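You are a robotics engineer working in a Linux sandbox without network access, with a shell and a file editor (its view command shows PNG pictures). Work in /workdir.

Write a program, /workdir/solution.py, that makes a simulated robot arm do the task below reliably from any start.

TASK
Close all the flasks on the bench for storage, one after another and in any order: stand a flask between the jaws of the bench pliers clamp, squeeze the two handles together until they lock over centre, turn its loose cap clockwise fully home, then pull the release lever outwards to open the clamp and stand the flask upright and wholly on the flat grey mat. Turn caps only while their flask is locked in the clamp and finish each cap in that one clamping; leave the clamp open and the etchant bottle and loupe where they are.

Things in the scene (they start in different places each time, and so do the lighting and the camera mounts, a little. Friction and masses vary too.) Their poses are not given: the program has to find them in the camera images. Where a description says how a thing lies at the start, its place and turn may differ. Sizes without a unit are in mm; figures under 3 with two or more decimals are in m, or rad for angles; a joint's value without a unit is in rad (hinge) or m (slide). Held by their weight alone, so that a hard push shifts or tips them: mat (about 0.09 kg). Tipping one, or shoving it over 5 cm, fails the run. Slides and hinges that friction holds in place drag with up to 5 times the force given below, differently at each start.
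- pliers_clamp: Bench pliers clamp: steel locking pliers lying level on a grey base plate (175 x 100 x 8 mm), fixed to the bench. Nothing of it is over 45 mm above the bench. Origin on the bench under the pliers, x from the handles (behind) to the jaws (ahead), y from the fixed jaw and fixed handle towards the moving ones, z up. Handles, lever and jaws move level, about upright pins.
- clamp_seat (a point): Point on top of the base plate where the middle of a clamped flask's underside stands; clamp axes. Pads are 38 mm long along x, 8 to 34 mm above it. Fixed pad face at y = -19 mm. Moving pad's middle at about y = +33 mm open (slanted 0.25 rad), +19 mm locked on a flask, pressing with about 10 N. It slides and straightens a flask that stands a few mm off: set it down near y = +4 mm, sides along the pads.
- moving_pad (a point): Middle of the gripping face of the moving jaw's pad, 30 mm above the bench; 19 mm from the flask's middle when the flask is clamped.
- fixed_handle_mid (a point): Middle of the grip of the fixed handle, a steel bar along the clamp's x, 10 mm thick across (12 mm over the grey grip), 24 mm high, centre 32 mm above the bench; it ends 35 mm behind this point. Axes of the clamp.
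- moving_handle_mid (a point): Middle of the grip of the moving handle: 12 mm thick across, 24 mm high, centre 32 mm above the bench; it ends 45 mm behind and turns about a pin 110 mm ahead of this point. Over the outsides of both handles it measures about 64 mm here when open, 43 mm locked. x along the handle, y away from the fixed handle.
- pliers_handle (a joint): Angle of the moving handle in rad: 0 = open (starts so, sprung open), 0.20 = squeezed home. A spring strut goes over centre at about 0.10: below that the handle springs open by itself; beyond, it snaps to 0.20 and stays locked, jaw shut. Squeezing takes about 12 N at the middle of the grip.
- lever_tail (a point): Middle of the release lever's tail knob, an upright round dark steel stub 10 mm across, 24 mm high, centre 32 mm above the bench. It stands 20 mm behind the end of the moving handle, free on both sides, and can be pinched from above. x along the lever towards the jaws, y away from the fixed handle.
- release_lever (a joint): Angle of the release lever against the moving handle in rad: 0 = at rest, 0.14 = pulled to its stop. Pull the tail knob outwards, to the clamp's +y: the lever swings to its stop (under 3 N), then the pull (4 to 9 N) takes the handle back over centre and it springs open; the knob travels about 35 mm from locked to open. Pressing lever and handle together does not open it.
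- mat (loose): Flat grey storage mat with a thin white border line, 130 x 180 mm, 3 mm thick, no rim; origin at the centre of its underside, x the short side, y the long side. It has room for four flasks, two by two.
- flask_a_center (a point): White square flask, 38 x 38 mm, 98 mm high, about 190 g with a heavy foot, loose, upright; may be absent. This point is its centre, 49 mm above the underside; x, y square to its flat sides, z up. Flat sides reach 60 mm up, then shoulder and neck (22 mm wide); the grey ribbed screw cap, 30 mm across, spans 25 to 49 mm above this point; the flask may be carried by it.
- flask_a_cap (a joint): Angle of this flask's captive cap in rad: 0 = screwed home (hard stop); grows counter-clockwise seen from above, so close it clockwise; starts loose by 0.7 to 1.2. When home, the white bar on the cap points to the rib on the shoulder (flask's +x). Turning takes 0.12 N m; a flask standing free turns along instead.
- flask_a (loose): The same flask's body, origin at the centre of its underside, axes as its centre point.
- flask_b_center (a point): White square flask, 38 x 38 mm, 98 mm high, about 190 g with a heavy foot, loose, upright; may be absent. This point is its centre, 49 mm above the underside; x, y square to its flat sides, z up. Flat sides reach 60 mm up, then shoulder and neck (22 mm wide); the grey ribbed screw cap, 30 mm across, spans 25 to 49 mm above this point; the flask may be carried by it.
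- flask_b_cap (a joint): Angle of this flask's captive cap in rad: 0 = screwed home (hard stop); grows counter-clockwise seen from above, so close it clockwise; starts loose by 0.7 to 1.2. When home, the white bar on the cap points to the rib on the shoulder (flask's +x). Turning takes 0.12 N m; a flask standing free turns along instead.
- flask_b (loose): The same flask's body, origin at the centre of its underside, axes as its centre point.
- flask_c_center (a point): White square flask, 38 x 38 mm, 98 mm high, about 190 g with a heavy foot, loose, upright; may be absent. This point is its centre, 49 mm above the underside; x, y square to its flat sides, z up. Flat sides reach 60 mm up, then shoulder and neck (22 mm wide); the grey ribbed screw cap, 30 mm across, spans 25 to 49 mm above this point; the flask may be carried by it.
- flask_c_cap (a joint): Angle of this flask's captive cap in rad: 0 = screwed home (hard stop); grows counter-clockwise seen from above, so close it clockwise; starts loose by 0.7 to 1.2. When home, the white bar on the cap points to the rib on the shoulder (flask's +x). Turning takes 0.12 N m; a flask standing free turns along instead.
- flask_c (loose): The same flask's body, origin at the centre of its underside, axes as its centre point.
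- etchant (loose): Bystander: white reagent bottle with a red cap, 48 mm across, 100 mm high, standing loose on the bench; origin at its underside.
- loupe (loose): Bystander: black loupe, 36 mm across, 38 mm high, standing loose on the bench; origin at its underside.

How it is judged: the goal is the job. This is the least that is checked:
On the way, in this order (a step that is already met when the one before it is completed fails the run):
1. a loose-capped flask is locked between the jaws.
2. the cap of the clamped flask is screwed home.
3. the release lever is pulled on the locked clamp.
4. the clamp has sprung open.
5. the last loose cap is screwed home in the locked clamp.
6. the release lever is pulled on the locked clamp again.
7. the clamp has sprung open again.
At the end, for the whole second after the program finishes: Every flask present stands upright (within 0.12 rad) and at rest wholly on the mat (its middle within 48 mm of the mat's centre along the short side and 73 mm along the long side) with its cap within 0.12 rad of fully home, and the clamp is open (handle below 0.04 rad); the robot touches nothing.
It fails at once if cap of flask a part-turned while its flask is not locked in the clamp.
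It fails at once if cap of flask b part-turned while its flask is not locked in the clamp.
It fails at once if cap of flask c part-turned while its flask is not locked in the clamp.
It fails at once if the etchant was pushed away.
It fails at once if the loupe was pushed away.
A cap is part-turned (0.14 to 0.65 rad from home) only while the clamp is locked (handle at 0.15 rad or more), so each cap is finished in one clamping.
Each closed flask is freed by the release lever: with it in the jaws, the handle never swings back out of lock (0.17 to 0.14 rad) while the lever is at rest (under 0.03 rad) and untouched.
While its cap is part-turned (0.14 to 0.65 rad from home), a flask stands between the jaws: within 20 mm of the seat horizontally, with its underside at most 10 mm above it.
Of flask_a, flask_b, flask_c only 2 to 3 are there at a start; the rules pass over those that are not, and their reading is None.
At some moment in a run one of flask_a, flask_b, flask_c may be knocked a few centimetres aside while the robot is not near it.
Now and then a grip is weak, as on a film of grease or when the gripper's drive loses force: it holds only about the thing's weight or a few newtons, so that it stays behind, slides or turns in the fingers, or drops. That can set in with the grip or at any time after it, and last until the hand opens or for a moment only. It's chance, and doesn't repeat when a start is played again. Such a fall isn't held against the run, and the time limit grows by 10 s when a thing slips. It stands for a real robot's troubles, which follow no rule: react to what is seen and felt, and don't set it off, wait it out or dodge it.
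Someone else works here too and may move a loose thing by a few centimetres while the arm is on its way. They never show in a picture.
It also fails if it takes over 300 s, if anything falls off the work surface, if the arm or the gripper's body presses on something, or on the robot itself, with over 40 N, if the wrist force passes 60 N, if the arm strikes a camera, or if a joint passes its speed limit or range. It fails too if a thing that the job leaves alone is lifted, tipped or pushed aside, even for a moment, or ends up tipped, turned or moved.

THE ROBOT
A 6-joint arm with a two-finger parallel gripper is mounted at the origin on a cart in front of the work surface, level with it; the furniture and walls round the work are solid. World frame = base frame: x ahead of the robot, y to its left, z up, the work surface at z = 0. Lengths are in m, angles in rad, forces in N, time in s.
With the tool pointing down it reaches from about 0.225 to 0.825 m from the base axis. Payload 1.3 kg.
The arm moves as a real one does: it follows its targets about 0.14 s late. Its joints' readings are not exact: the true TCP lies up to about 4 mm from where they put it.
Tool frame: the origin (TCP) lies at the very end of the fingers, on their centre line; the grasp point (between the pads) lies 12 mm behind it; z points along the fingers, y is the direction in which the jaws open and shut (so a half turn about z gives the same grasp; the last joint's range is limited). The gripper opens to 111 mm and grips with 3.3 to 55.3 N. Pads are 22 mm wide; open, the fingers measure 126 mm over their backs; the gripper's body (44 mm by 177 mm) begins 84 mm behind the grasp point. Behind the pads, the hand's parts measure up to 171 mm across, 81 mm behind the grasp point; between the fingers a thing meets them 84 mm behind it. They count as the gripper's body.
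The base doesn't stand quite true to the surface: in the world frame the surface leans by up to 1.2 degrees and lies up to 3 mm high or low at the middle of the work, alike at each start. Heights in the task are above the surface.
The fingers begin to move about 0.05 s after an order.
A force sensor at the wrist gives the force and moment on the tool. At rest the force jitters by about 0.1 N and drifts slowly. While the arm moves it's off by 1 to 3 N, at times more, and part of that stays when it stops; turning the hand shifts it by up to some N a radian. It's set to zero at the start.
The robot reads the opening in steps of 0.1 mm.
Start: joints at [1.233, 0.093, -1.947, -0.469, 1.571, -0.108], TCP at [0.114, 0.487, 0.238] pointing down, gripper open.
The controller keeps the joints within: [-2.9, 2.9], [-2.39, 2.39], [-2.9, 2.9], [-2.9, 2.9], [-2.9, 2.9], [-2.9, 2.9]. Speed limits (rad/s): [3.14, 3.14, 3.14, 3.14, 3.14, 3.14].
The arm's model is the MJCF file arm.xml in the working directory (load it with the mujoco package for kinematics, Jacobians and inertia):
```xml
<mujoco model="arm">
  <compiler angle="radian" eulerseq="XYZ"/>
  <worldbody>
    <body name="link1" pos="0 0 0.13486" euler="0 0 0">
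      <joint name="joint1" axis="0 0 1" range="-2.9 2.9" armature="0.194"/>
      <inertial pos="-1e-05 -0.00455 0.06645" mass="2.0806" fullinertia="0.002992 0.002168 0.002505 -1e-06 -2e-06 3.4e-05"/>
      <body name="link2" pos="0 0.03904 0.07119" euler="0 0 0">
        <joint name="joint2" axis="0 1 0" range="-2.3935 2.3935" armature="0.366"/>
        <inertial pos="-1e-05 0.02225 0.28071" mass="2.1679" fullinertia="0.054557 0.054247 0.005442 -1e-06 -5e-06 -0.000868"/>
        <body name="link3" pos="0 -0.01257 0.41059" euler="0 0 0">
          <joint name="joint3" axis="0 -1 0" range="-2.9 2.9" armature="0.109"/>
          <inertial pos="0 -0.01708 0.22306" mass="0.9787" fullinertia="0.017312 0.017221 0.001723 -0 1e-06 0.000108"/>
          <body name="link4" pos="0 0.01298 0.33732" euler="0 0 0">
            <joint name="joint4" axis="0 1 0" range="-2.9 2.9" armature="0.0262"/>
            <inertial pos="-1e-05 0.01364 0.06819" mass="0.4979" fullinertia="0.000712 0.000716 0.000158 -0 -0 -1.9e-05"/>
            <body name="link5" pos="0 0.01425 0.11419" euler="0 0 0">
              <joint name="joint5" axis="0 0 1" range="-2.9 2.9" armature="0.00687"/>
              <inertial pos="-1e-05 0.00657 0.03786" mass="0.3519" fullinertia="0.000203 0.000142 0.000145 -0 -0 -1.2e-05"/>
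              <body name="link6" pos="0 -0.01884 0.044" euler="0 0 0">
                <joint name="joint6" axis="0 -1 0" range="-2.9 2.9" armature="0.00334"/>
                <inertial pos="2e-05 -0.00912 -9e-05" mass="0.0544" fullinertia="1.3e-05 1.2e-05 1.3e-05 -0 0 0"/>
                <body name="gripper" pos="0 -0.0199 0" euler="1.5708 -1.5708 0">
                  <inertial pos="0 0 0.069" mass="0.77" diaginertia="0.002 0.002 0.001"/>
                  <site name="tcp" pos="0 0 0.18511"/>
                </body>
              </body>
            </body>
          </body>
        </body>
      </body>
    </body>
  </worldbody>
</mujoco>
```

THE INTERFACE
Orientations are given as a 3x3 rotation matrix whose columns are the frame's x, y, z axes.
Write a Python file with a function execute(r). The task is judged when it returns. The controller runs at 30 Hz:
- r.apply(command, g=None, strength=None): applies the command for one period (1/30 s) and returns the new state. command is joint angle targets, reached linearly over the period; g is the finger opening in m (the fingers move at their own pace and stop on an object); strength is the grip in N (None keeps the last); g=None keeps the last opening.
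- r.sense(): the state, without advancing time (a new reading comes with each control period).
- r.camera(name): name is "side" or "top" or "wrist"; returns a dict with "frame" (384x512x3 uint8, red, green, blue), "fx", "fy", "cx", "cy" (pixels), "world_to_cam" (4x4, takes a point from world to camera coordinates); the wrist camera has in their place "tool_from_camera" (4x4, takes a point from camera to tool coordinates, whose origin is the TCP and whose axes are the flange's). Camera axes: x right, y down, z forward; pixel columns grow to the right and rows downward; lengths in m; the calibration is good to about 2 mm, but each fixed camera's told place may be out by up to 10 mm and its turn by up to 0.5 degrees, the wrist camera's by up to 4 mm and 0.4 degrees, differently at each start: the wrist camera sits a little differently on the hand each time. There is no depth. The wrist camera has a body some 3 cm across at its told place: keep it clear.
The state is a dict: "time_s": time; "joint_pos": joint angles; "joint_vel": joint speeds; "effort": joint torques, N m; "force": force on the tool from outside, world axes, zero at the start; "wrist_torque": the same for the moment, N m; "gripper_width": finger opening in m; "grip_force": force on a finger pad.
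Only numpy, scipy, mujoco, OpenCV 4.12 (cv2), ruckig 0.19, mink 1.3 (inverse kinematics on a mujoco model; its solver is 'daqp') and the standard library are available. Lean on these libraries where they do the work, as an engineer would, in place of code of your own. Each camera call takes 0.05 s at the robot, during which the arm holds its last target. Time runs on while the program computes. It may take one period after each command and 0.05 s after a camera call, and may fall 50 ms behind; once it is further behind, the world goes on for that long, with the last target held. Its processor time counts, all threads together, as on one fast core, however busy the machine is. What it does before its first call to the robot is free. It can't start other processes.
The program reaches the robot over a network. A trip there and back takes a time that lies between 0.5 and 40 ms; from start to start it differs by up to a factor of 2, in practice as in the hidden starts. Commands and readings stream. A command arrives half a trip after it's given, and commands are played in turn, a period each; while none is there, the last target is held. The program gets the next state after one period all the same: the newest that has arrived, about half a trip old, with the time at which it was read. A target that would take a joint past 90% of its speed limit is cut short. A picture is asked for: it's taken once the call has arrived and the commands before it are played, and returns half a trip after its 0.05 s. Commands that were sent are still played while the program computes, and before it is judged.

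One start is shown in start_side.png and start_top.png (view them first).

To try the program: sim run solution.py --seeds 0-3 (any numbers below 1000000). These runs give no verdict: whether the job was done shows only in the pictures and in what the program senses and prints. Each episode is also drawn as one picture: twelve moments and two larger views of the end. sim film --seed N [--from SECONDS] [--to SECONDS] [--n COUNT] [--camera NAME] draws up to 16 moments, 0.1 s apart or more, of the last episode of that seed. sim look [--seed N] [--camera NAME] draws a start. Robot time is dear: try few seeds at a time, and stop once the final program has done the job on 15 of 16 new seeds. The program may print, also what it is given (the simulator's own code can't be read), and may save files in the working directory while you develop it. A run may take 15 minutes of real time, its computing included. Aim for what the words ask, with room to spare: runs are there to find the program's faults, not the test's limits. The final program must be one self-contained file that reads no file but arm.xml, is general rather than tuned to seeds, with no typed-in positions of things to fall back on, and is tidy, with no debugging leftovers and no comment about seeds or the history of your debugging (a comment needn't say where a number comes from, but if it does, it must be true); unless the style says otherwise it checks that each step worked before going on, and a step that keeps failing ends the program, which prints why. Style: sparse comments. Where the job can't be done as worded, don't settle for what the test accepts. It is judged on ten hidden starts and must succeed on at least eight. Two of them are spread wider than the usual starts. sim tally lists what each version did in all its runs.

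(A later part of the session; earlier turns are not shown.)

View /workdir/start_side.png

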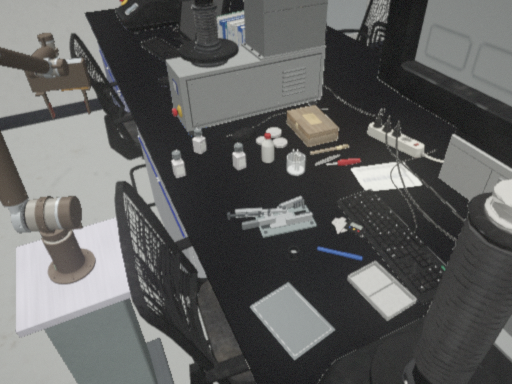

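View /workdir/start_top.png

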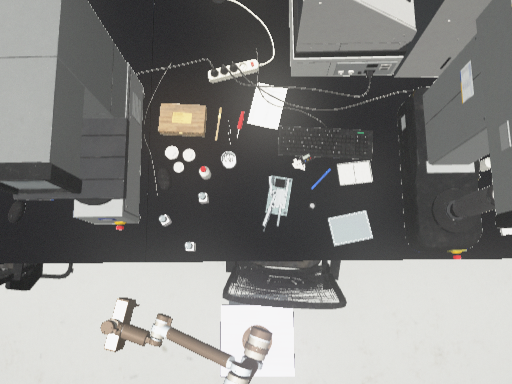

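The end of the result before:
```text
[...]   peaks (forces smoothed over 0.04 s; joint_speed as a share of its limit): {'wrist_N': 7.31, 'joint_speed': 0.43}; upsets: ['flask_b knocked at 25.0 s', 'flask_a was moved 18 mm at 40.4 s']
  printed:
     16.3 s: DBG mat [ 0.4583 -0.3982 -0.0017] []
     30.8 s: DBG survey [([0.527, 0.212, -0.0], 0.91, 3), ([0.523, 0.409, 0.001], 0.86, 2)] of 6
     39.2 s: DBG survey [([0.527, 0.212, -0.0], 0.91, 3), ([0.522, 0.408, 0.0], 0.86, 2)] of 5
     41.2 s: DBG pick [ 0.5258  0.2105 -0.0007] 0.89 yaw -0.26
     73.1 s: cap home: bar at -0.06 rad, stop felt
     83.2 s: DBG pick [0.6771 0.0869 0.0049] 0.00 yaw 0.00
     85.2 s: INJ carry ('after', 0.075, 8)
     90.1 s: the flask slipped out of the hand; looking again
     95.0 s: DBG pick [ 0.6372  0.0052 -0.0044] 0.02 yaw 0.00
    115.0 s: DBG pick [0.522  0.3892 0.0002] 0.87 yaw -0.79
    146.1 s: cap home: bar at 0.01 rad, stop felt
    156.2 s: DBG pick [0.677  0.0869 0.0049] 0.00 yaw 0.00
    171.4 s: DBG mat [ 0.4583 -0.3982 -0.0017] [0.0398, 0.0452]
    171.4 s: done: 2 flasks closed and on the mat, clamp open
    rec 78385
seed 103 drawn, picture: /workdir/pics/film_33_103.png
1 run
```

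```bash
cd /workdir; grep -n -i "dbg\|seed" solution.py; md5sum solution.py; sim run solution.py --seeds 200-207 | tee r2.txt
```

```text
51fda4124b181b1b8b4ebe602ac948f6  solution.py
seed 200: ran (207.48 s, 0.49 s of it while the program computed)
  peaks (forces smoothed over 0.04 s; joint_speed as a share of its limit): {'wrist_N': 10.3, 'joint_speed': 0.48}
  printed:
     63.8 s: cap home: bar at 0.02 rad, stop felt
    121.6 s: cap home: bar at 0.02 rad, stop felt
    180.6 s: cap home: bar at -0.01 rad, stop felt
    206.0 s: done: 3 flasks closed and on the mat, clamp open
seed 201: ran (156.36 s, 0.42 s of it while the program computed)
  peaks (forces smoothed over 0.04 s; joint_speed as a share of its limit): {'wrist_N': 6.57, 'joint_speed': 0.47}; upsets: ['flask_c knocked at 11.5 s']
  printed:
     71.2 s: cap home: bar at 0.05 rad, stop felt
    131.1 s: cap home: bar at 0.04 rad, stop felt
    154.9 s: done: 2 flasks closed and on the mat, clamp open
seed 202: ran (209.4 s, 0.53 s of it while the program computed)
  peaks (forces smoothed over 0.04 s; joint_speed as a share of its limit): {'wrist_N': 6.43, 'joint_speed': 0.49}; upsets: ['flask_a knocked at 36.0 s']
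  printed:
     63.5 s: cap home: bar at -0.03 rad, stop felt
    122.4 s: cap home: bar at -0.02 rad, stop felt
    182.8 s: cap home: bar at -0.02 rad, stop felt
    207.9 s: done: 3 flasks closed and on the mat, clamp open
seed 203: ran (159.13 s, 0.28 s of it while the program computed)
  peaks (forces smoothed over 0.04 s; joint_speed as a share of its limit): {'wrist_N': 8.29, 'joint_speed': 0.49}; upsets: ['flask_c knocked at 15.7 s', 'flask_b was moved 23 mm at 39.2 s']
  printed:
     74.3 s: cap home: bar at -0.04 rad, stop felt
    132.9 s: cap home: bar at -0.02 rad, stop felt
    157.7 s: done: 2 flasks closed and on the mat, clamp open
seed 204: ran (219.17 s, 0.55 s of it while the program computed)
  peaks (forces smoothed over 0.04 s; joint_speed as a share of its limit): {'wrist_N': 10.37, 'joint_speed': 0.49}; upsets: ['flask_a knocked at 25.5 s']
  printed:
     65.3 s: cap home: bar at -0.02 rad, stop felt
    127.3 s: cap home: bar at -0.02 rad, stop felt
    189.8 s: cap home: bar at -0.03 rad, stop felt
    217.7 s: done: 3 flasks closed and on the mat, clamp open
seed 205: ran (158.99 s, 0.47 s of it while the program computed)
  peaks (forces smoothed over 0.04 s; joint_speed as a share of its limit): {'wrist_N': 7.23, 'joint_speed': 0.49}; upsets: ['flask_b knocked at 14.4 s', 'flask_b was moved 21 mm at 39.9 s']
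  printed:
     73.8 s: cap home: bar at -0.03 rad, stop felt
    133.0 s: cap home: bar at -0.01 rad, stop felt
    157.6 s: done: 2 flasks closed and on the mat, clamp open
seed 206: ran (164.82 s, 0.43 s of it while the program computed)
  peaks (forces smoothed over 0.04 s; joint_speed as a share of its limit): {'wrist_N': 10.71, 'joint_speed': 0.5}; upsets: ['flask_b was moved 22 mm at 39.7 s', 'flask_c knocked at 64.0 s']
  printed:
     73.0 s: cap home: bar at -0.03 rad, stop felt
    100.9 s: a flask cannot be seen where it was; looking again
    138.2 s: cap home: bar at -0.05 rad, stop felt
    163.4 s: done: 2 flasks closed and on the mat, clamp open
seed 207: ran (208.3 s, 0.72 s of it while the program computed)
  peaks (forces smoothed over 0.04 s; joint_speed as a share of its limit): {'wrist_N': 7.22, 'joint_speed': 0.44}; upsets: ['flask_a was moved 16 mm at 1.6 s', 'flask_b knocked at 53.4 s']
  printed:
     63.9 s: cap home: bar at -0.02 rad, stop felt
    124.5 s: cap home: bar at -0.00 rad, stop felt
    181.9 s: cap home: bar at -0.03 rad, stop felt
    206.8 s: done: 3 flasks closed and on the mat, clamp open
seed 200 drawn, picture: /workdir/pics/film_41_200.png
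seed 201 drawn, picture: /workdir/pics/film_41_201.png
seed 202 drawn, picture: /workdir/pics/film_41_202.png
seed 203 drawn, picture: /workdir/pics/film_41_203.png
seed 204 drawn, picture: /workdir/pics/film_41_204.png
seed 205 drawn, picture: /workdir/pics/film_41_205.png
seed 206 drawn, picture: /workdir/pics/film_41_206.png
seed 207 drawn, picture: /workdir/pics/film_41_207.png
8 run
```

```bash
cd /workdir; sim run solution.py --seeds 208-215 | tee r3.txt; python - <<'E'
import cv2,glob,numpy as np
for n,ss in (('m.png',range(200,208)),('m2.png',range(208,216))):
    I=[]
    for s in ss:
        im=cv2.imread(glob.glob(f'pics/film_*_{s}.png')[0])[675:]
        I.append(cv2.putText(np.hstack([im[60:400,100:500],cv2.resize(im[140:310,160:460],None,fx=2,fy=2)]),str(s),(5,25),0,.8,(0,255,255),2))
    cv2.imwrite(n,np.vstack([np.hstack(I[i:i+2]) for i in range(0,8,2)]))
E
```

View /workdir/m.png

View /workdir/m2.png

```text
seed 208: ran (224.69 s, 1.13 s of it while the program computed)
  peaks (forces smoothed over 0.04 s; joint_speed as a share of its limit): {'wrist_N': 6.81, 'joint_speed': 0.51}; upsets: ['flask_a knocked at 36.7 s']
  printed:
     63.8 s: cap home: bar at 0.06 rad, stop felt
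    122.9 s: cap home: bar at -0.04 rad, stop felt
    153.3 s: a flask cannot be seen where it was; looking again
    196.5 s: cap home: bar at 0.03 rad, stop felt
    223.3 s: done: 3 flasks closed and on the mat, clamp open
seed 209: ran (208.64 s, 0.67 s of it while the program computed)
  peaks (forces smoothed over 0.04 s; joint_speed as a share of its limit): {'wrist_N': 10.63, 'joint_speed': 0.46}
  printed:
     63.5 s: cap home: bar at -0.01 rad, stop felt
    121.9 s: cap home: bar at -0.01 rad, stop felt
    180.9 s: cap home: bar at -0.01 rad, stop felt
    207.2 s: done: 3 flasks closed and on the mat, clamp open
seed 210: ran (204.93 s, 0.58 s of it while the program computed)
  peaks (forces smoothed over 0.04 s; joint_speed as a share of its limit): {'wrist_N': 6.62, 'joint_speed': 0.51}; upsets: ['flask_b knocked at 45.2 s', 'flask_a was moved 23 mm at 88.0 s']
  printed:
     61.5 s: cap home: bar at -0.04 rad, stop felt
    121.0 s: cap home: bar at 0.07 rad, stop felt
    177.8 s: cap home: bar at 0.02 rad, stop felt
    203.5 s: done: 3 flasks closed and on the mat, clamp open
seed 211: ran (202.07 s, 0.55 s of it while the program computed)
  peaks (forces smoothed over 0.04 s; joint_speed as a share of its limit): {'wrist_N': 6.45, 'joint_speed': 0.49}; upsets: ['flask_a was moved 22 mm at 7.7 s', 'flask_c knocked at 30.0 s']
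  printed:
     61.0 s: cap home: bar at -0.04 rad, stop felt
    119.1 s: cap home: bar at 0.01 rad, stop felt
    175.6 s: cap home: bar at -0.01 rad, stop felt
    200.7 s: done: 3 flasks closed and on the mat, clamp open
seed 212: ran (154.32 s, 0.47 s of it while the program computed)
  peaks (forces smoothed over 0.04 s; joint_speed as a share of its limit): {'wrist_N': 7.57, 'joint_speed': 0.43}
  printed:
     70.4 s: cap home: bar at 0.02 rad, stop felt
    128.1 s: cap home: bar at 0.01 rad, stop felt
    152.9 s: done: 2 flasks closed and on the mat, clamp open
seed 213: ran (153.77 s, 0.37 s of it while the program computed)
  peaks (forces smoothed over 0.04 s; joint_speed as a share of its limit): {'wrist_N': 6.8, 'joint_speed': 0.47}
  printed:
     71.6 s: cap home: bar at -0.03 rad, stop felt
    128.4 s: cap home: bar at -0.00 rad, stop felt
    152.3 s: done: 2 flasks closed and on the mat, clamp open
seed 214: ran (170.1 s, 0.42 s of it while the program computed)
  peaks (forces smoothed over 0.04 s; joint_speed as a share of its limit): {'wrist_N': 7.01, 'joint_speed': 0.53}; upsets: ['flask_a was moved 24 mm at 5.5 s', 'flask_c knocked at 23.3 s']
  printed:
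     80.4 s: cap home: bar at -0.05 rad, stop felt
    142.6 s: cap home: bar at -0.02 rad, stop felt
    168.7 s: done: 2 flasks closed and on the mat, clamp open
seed 215: ran (163.36 s, 0.48 s of it while the program computed)
  peaks (forces smoothed over 0.04 s; joint_speed as a share of its limit): {'wrist_N': 7.65, 'joint_speed': 0.47}; upsets: ['flask_a was moved 25 mm at 40.3 s', 'flask_a knocked at 61.3 s']
  printed:
     77.6 s: cap home: bar at -0.01 rad, stop felt
    138.6 s: cap home: bar at 0.00 rad, stop felt
    161.9 s: done: 2 flasks closed and on the mat, clamp open
seed 208 drawn, picture: /workdir/pics/film_49_208.png
seed 209 drawn, picture: /workdir/pics/film_49_209.png
seed 210 drawn, picture: /workdir/pics/film_49_210.png
seed 211 drawn, picture: /workdir/pics/film_49_211.png
seed 212 drawn, picture: /workdir/pics/film_49_212.png
seed 213 drawn, picture: /workdir/pics/film_49_213.png
seed 214 drawn, picture: /workdir/pics/film_49_214.png
seed 215 drawn, picture: /workdir/pics/film_49_215.png
8 run
```

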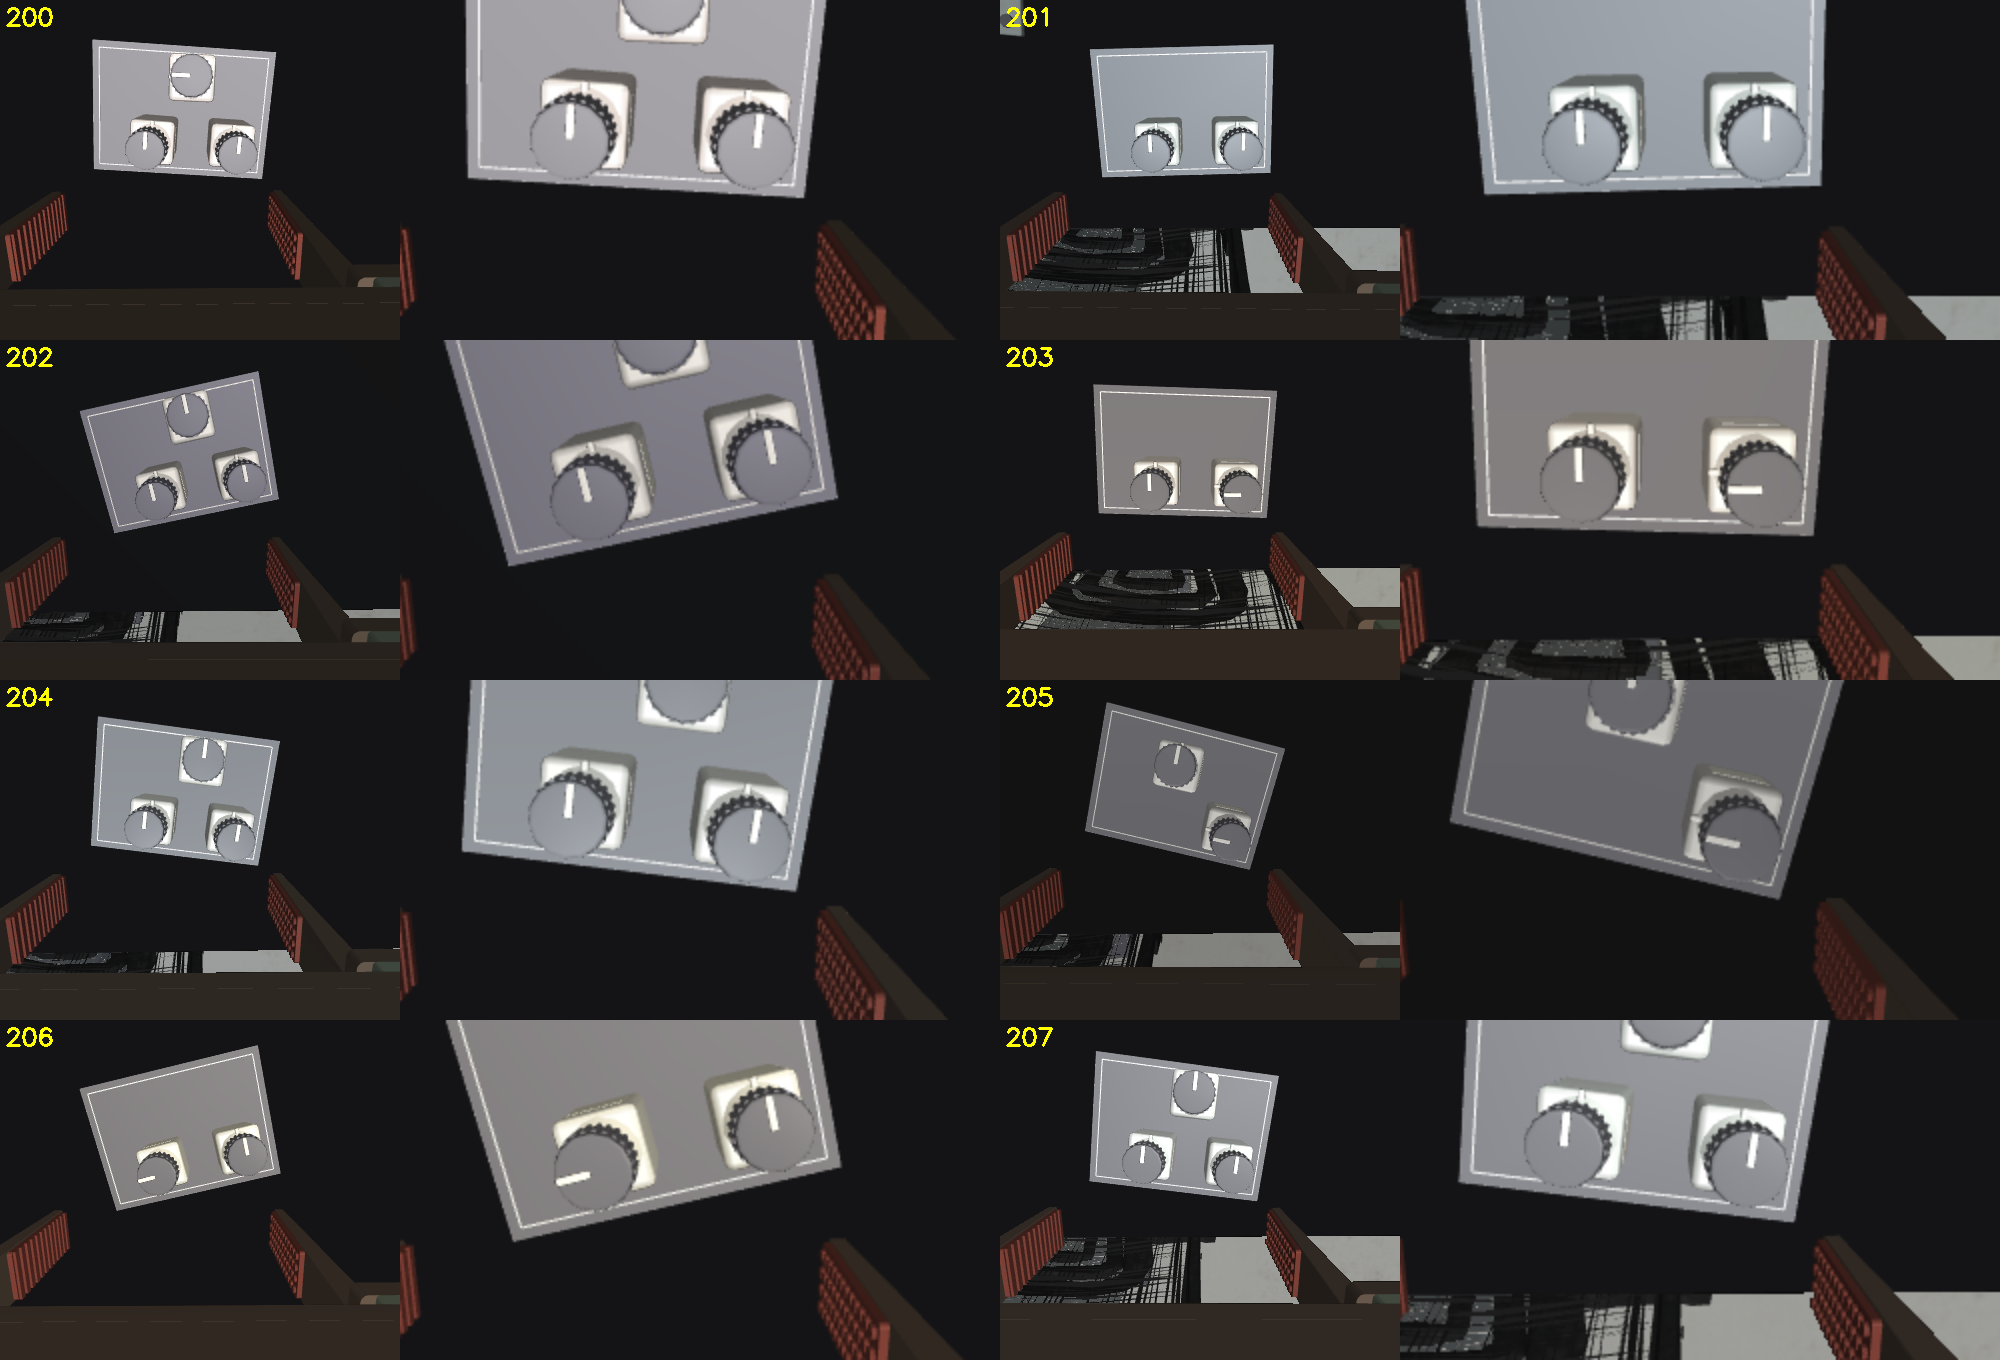

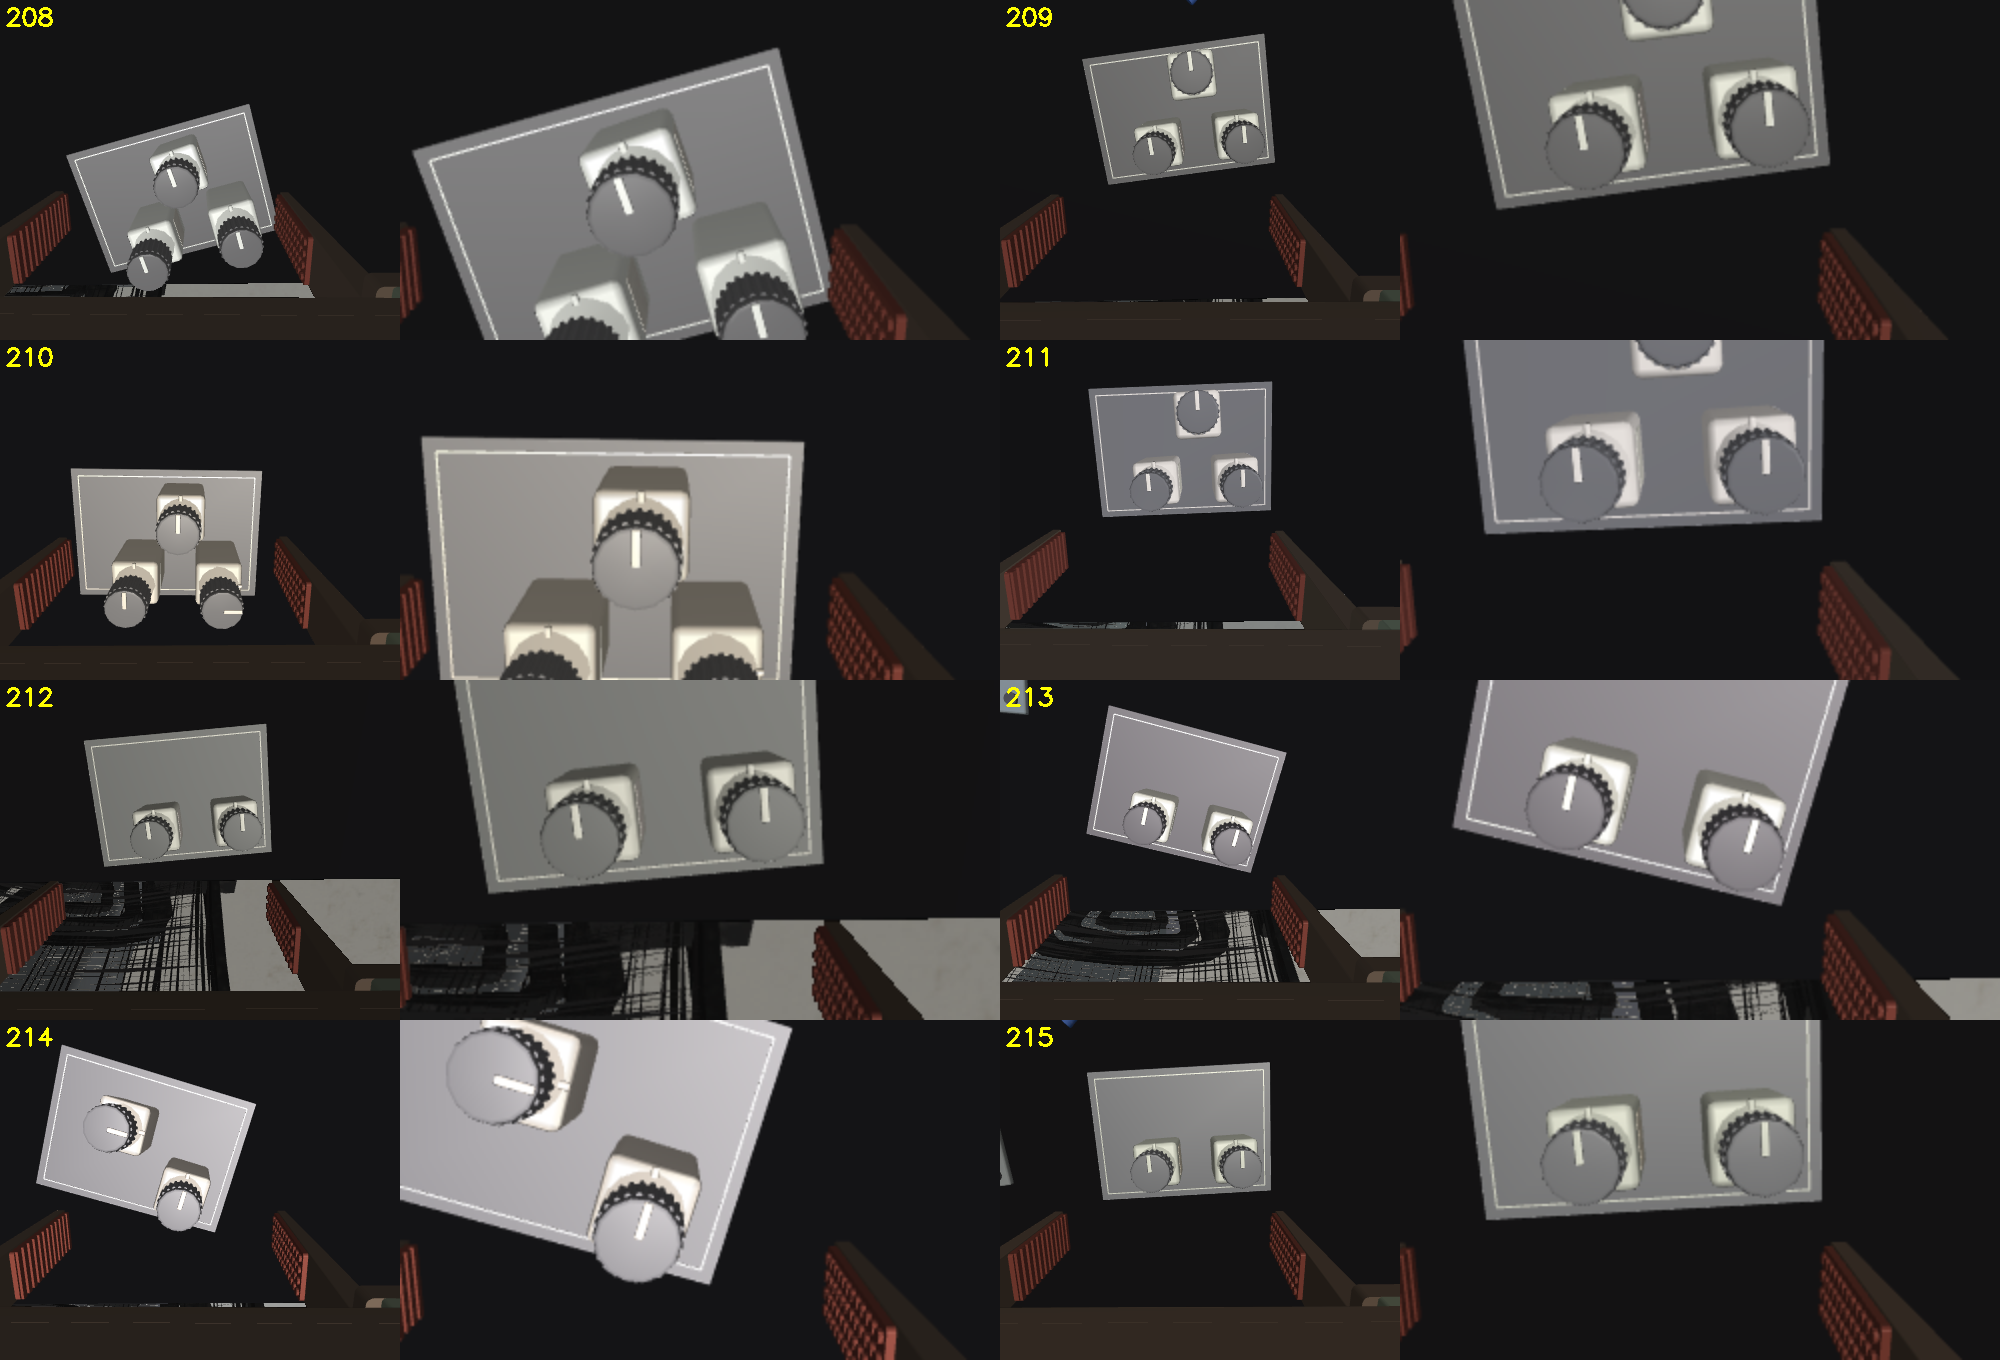

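```bash
cd /workdir; python - <<'E'
import cv2,glob,numpy as np
I=[cv2.putText(cv2.resize(cv2.imread(glob.glob(f'pics/film_*_{s}.png')[0])[815:995,760:1000],None,fx=2,fy=2,interpolation=2),str(s),(5,25),0,.8,(0,255,255),2) for s in range(200,216)]
cv2.imwrite('m.png',np.vstack([np.hstack(I[i:i+4]) for i in range(0,16,4)]))
E
md5sum solution.py; sim tally | tail -30
```

View /workdir/m.png

```text
51fda4124b181b1b8b4ebe602ac948f6  solution.py
versions 1-5: 11 runs
version 6, dev.py: 8 runs, on seeds 10-17; peak wrist force 12 N, highest fall 0 mm, largest shift of a thing to be left alone 0 mm
version 7, i1.py: 1 runs, on seeds 12; peak wrist force 3 N, highest fall 30 mm, largest shift of a thing to be left alone 0 mm
version 8, i2.py: 1 runs, on seeds 13; peak wrist force 8 N, highest fall 26 mm, largest shift of a thing to be left alone 0 mm
version 9, i3.py: 1 runs, on seeds 15; peak wrist force 8 N, highest fall 31 mm, largest shift of a thing to be left alone 0 mm
version 10, i1.py: 1 runs, on seeds 12; peak wrist force 4 N, highest fall 37 mm, largest shift of a thing to be left alone 0 mm
version 11, i3.py: 1 runs, on seeds 15; peak wrist force 9 N, highest fall 31 mm, largest shift of a thing to be left alone 0 mm
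version 12, i1.py: 1 runs, on seeds 12; peak wrist force 8 N, highest fall 37 mm, largest shift of a thing to be left alone 0 mm
version 13, i3.py: 1 runs, on seeds 17; peak wrist force 7 N, highest fall 72 mm, largest shift of a thing to be left alone 0 mm
version 14, solution.py: 4 runs, on seeds 100-103; peak wrist force 11 N, highest fall 824 mm, largest shift of a thing to be left alone 0 mm
version 15, i1.py: 2 runs, on seeds 101,103; peak wrist force 7 N, highest fall 824 mm, largest shift of a thing to be left alone 0 mm
version 16, i3.py: 1 runs, on seeds 103; peak wrist force 7 N, highest fall 45 mm, largest shift of a thing to be left alone 0 mm
version 17, solution.py as it stands: 16 runs, on seeds 200-215; peak wrist force 11 N, highest fall 0 mm, largest shift of a thing to be left alone 0 mm
```

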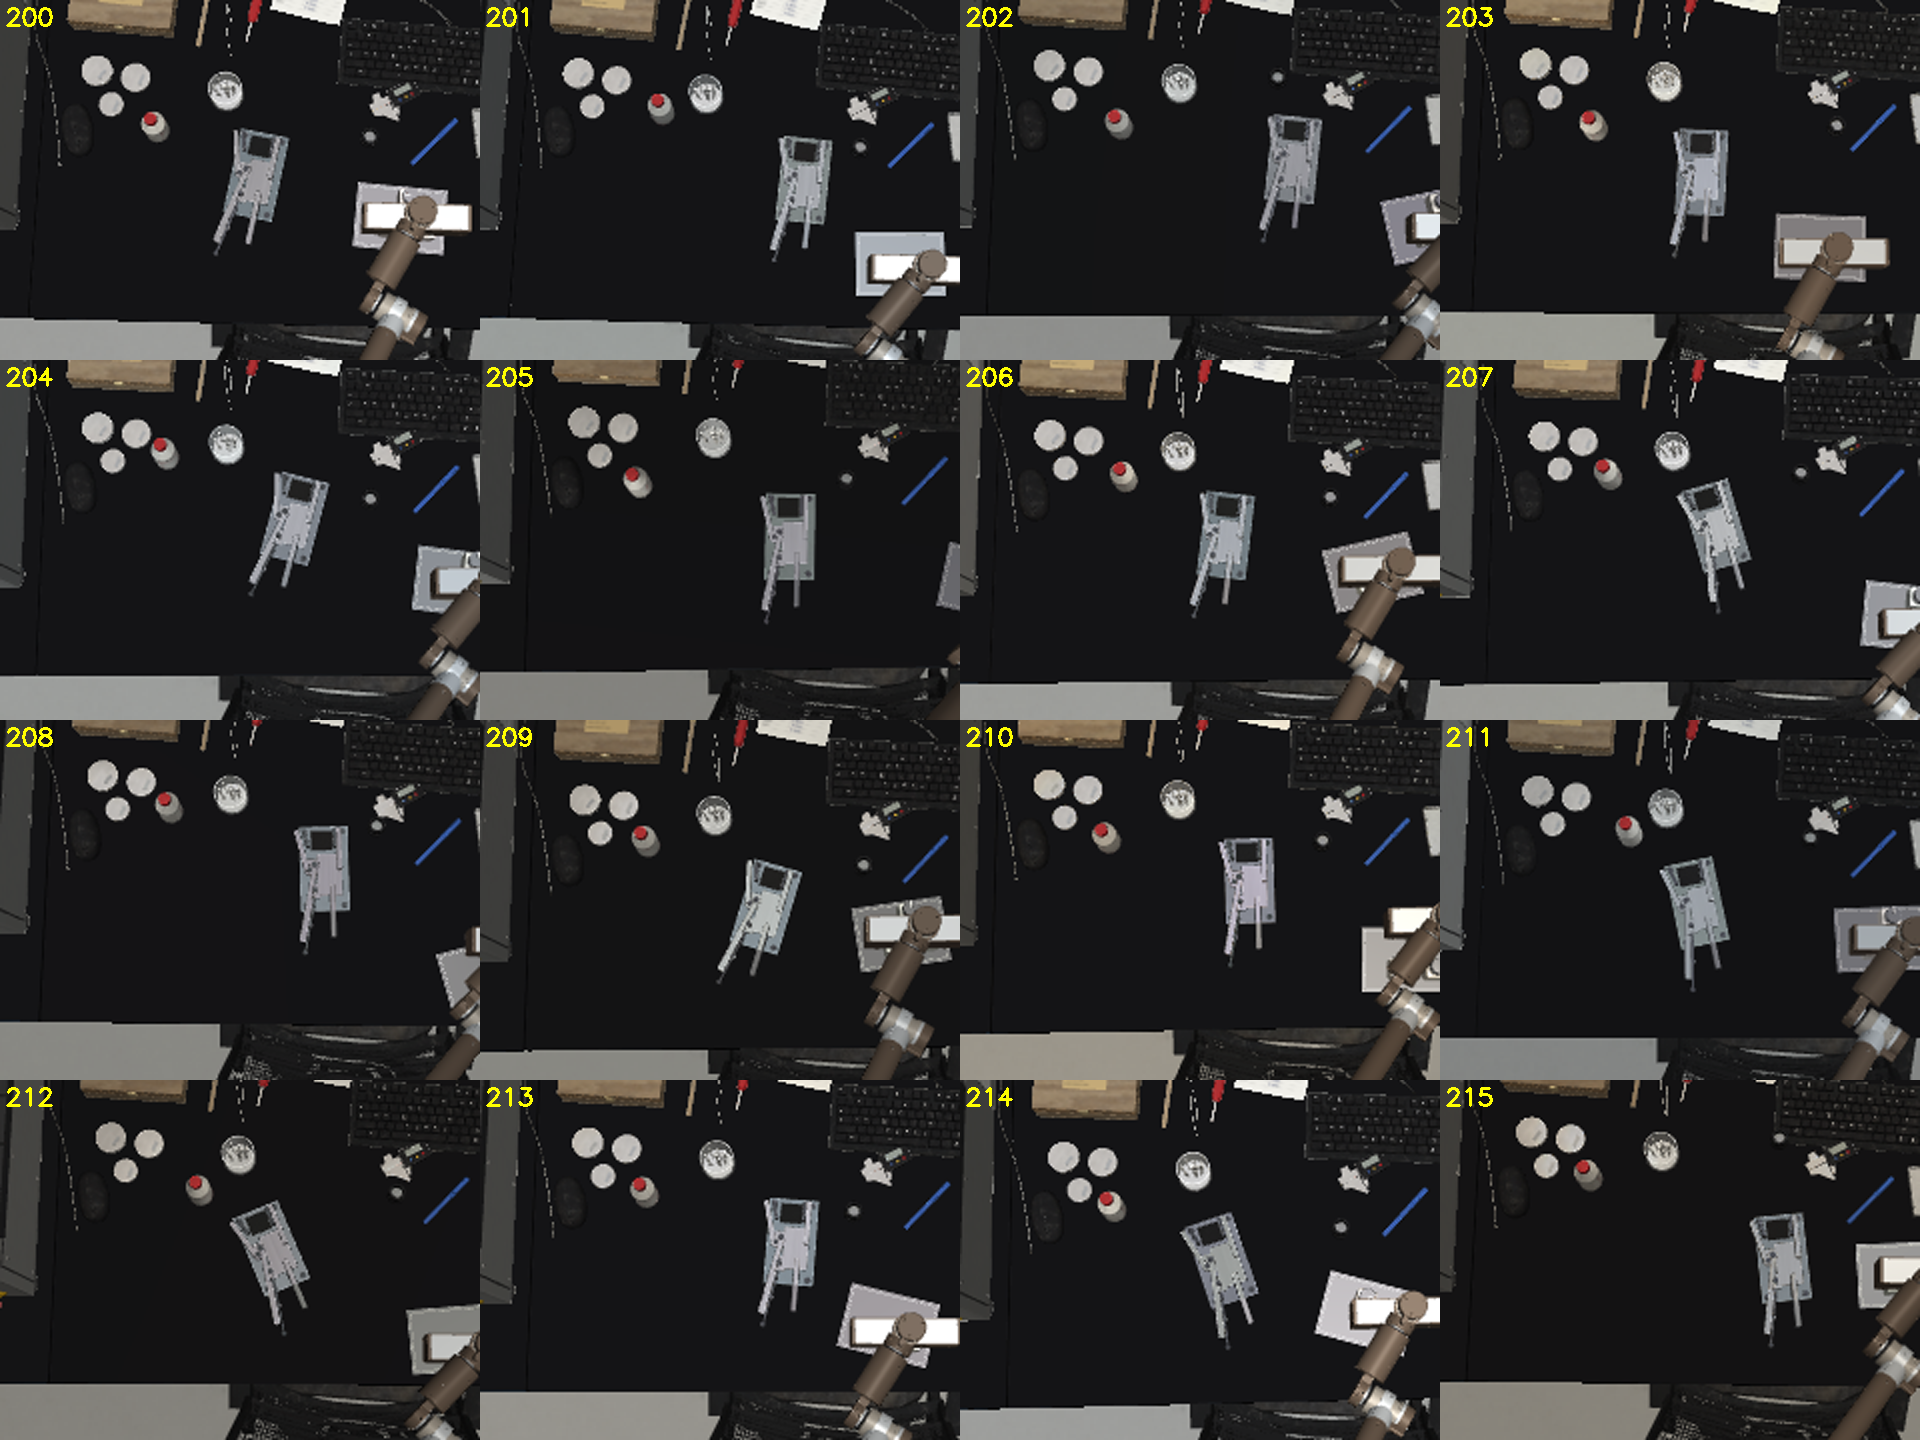

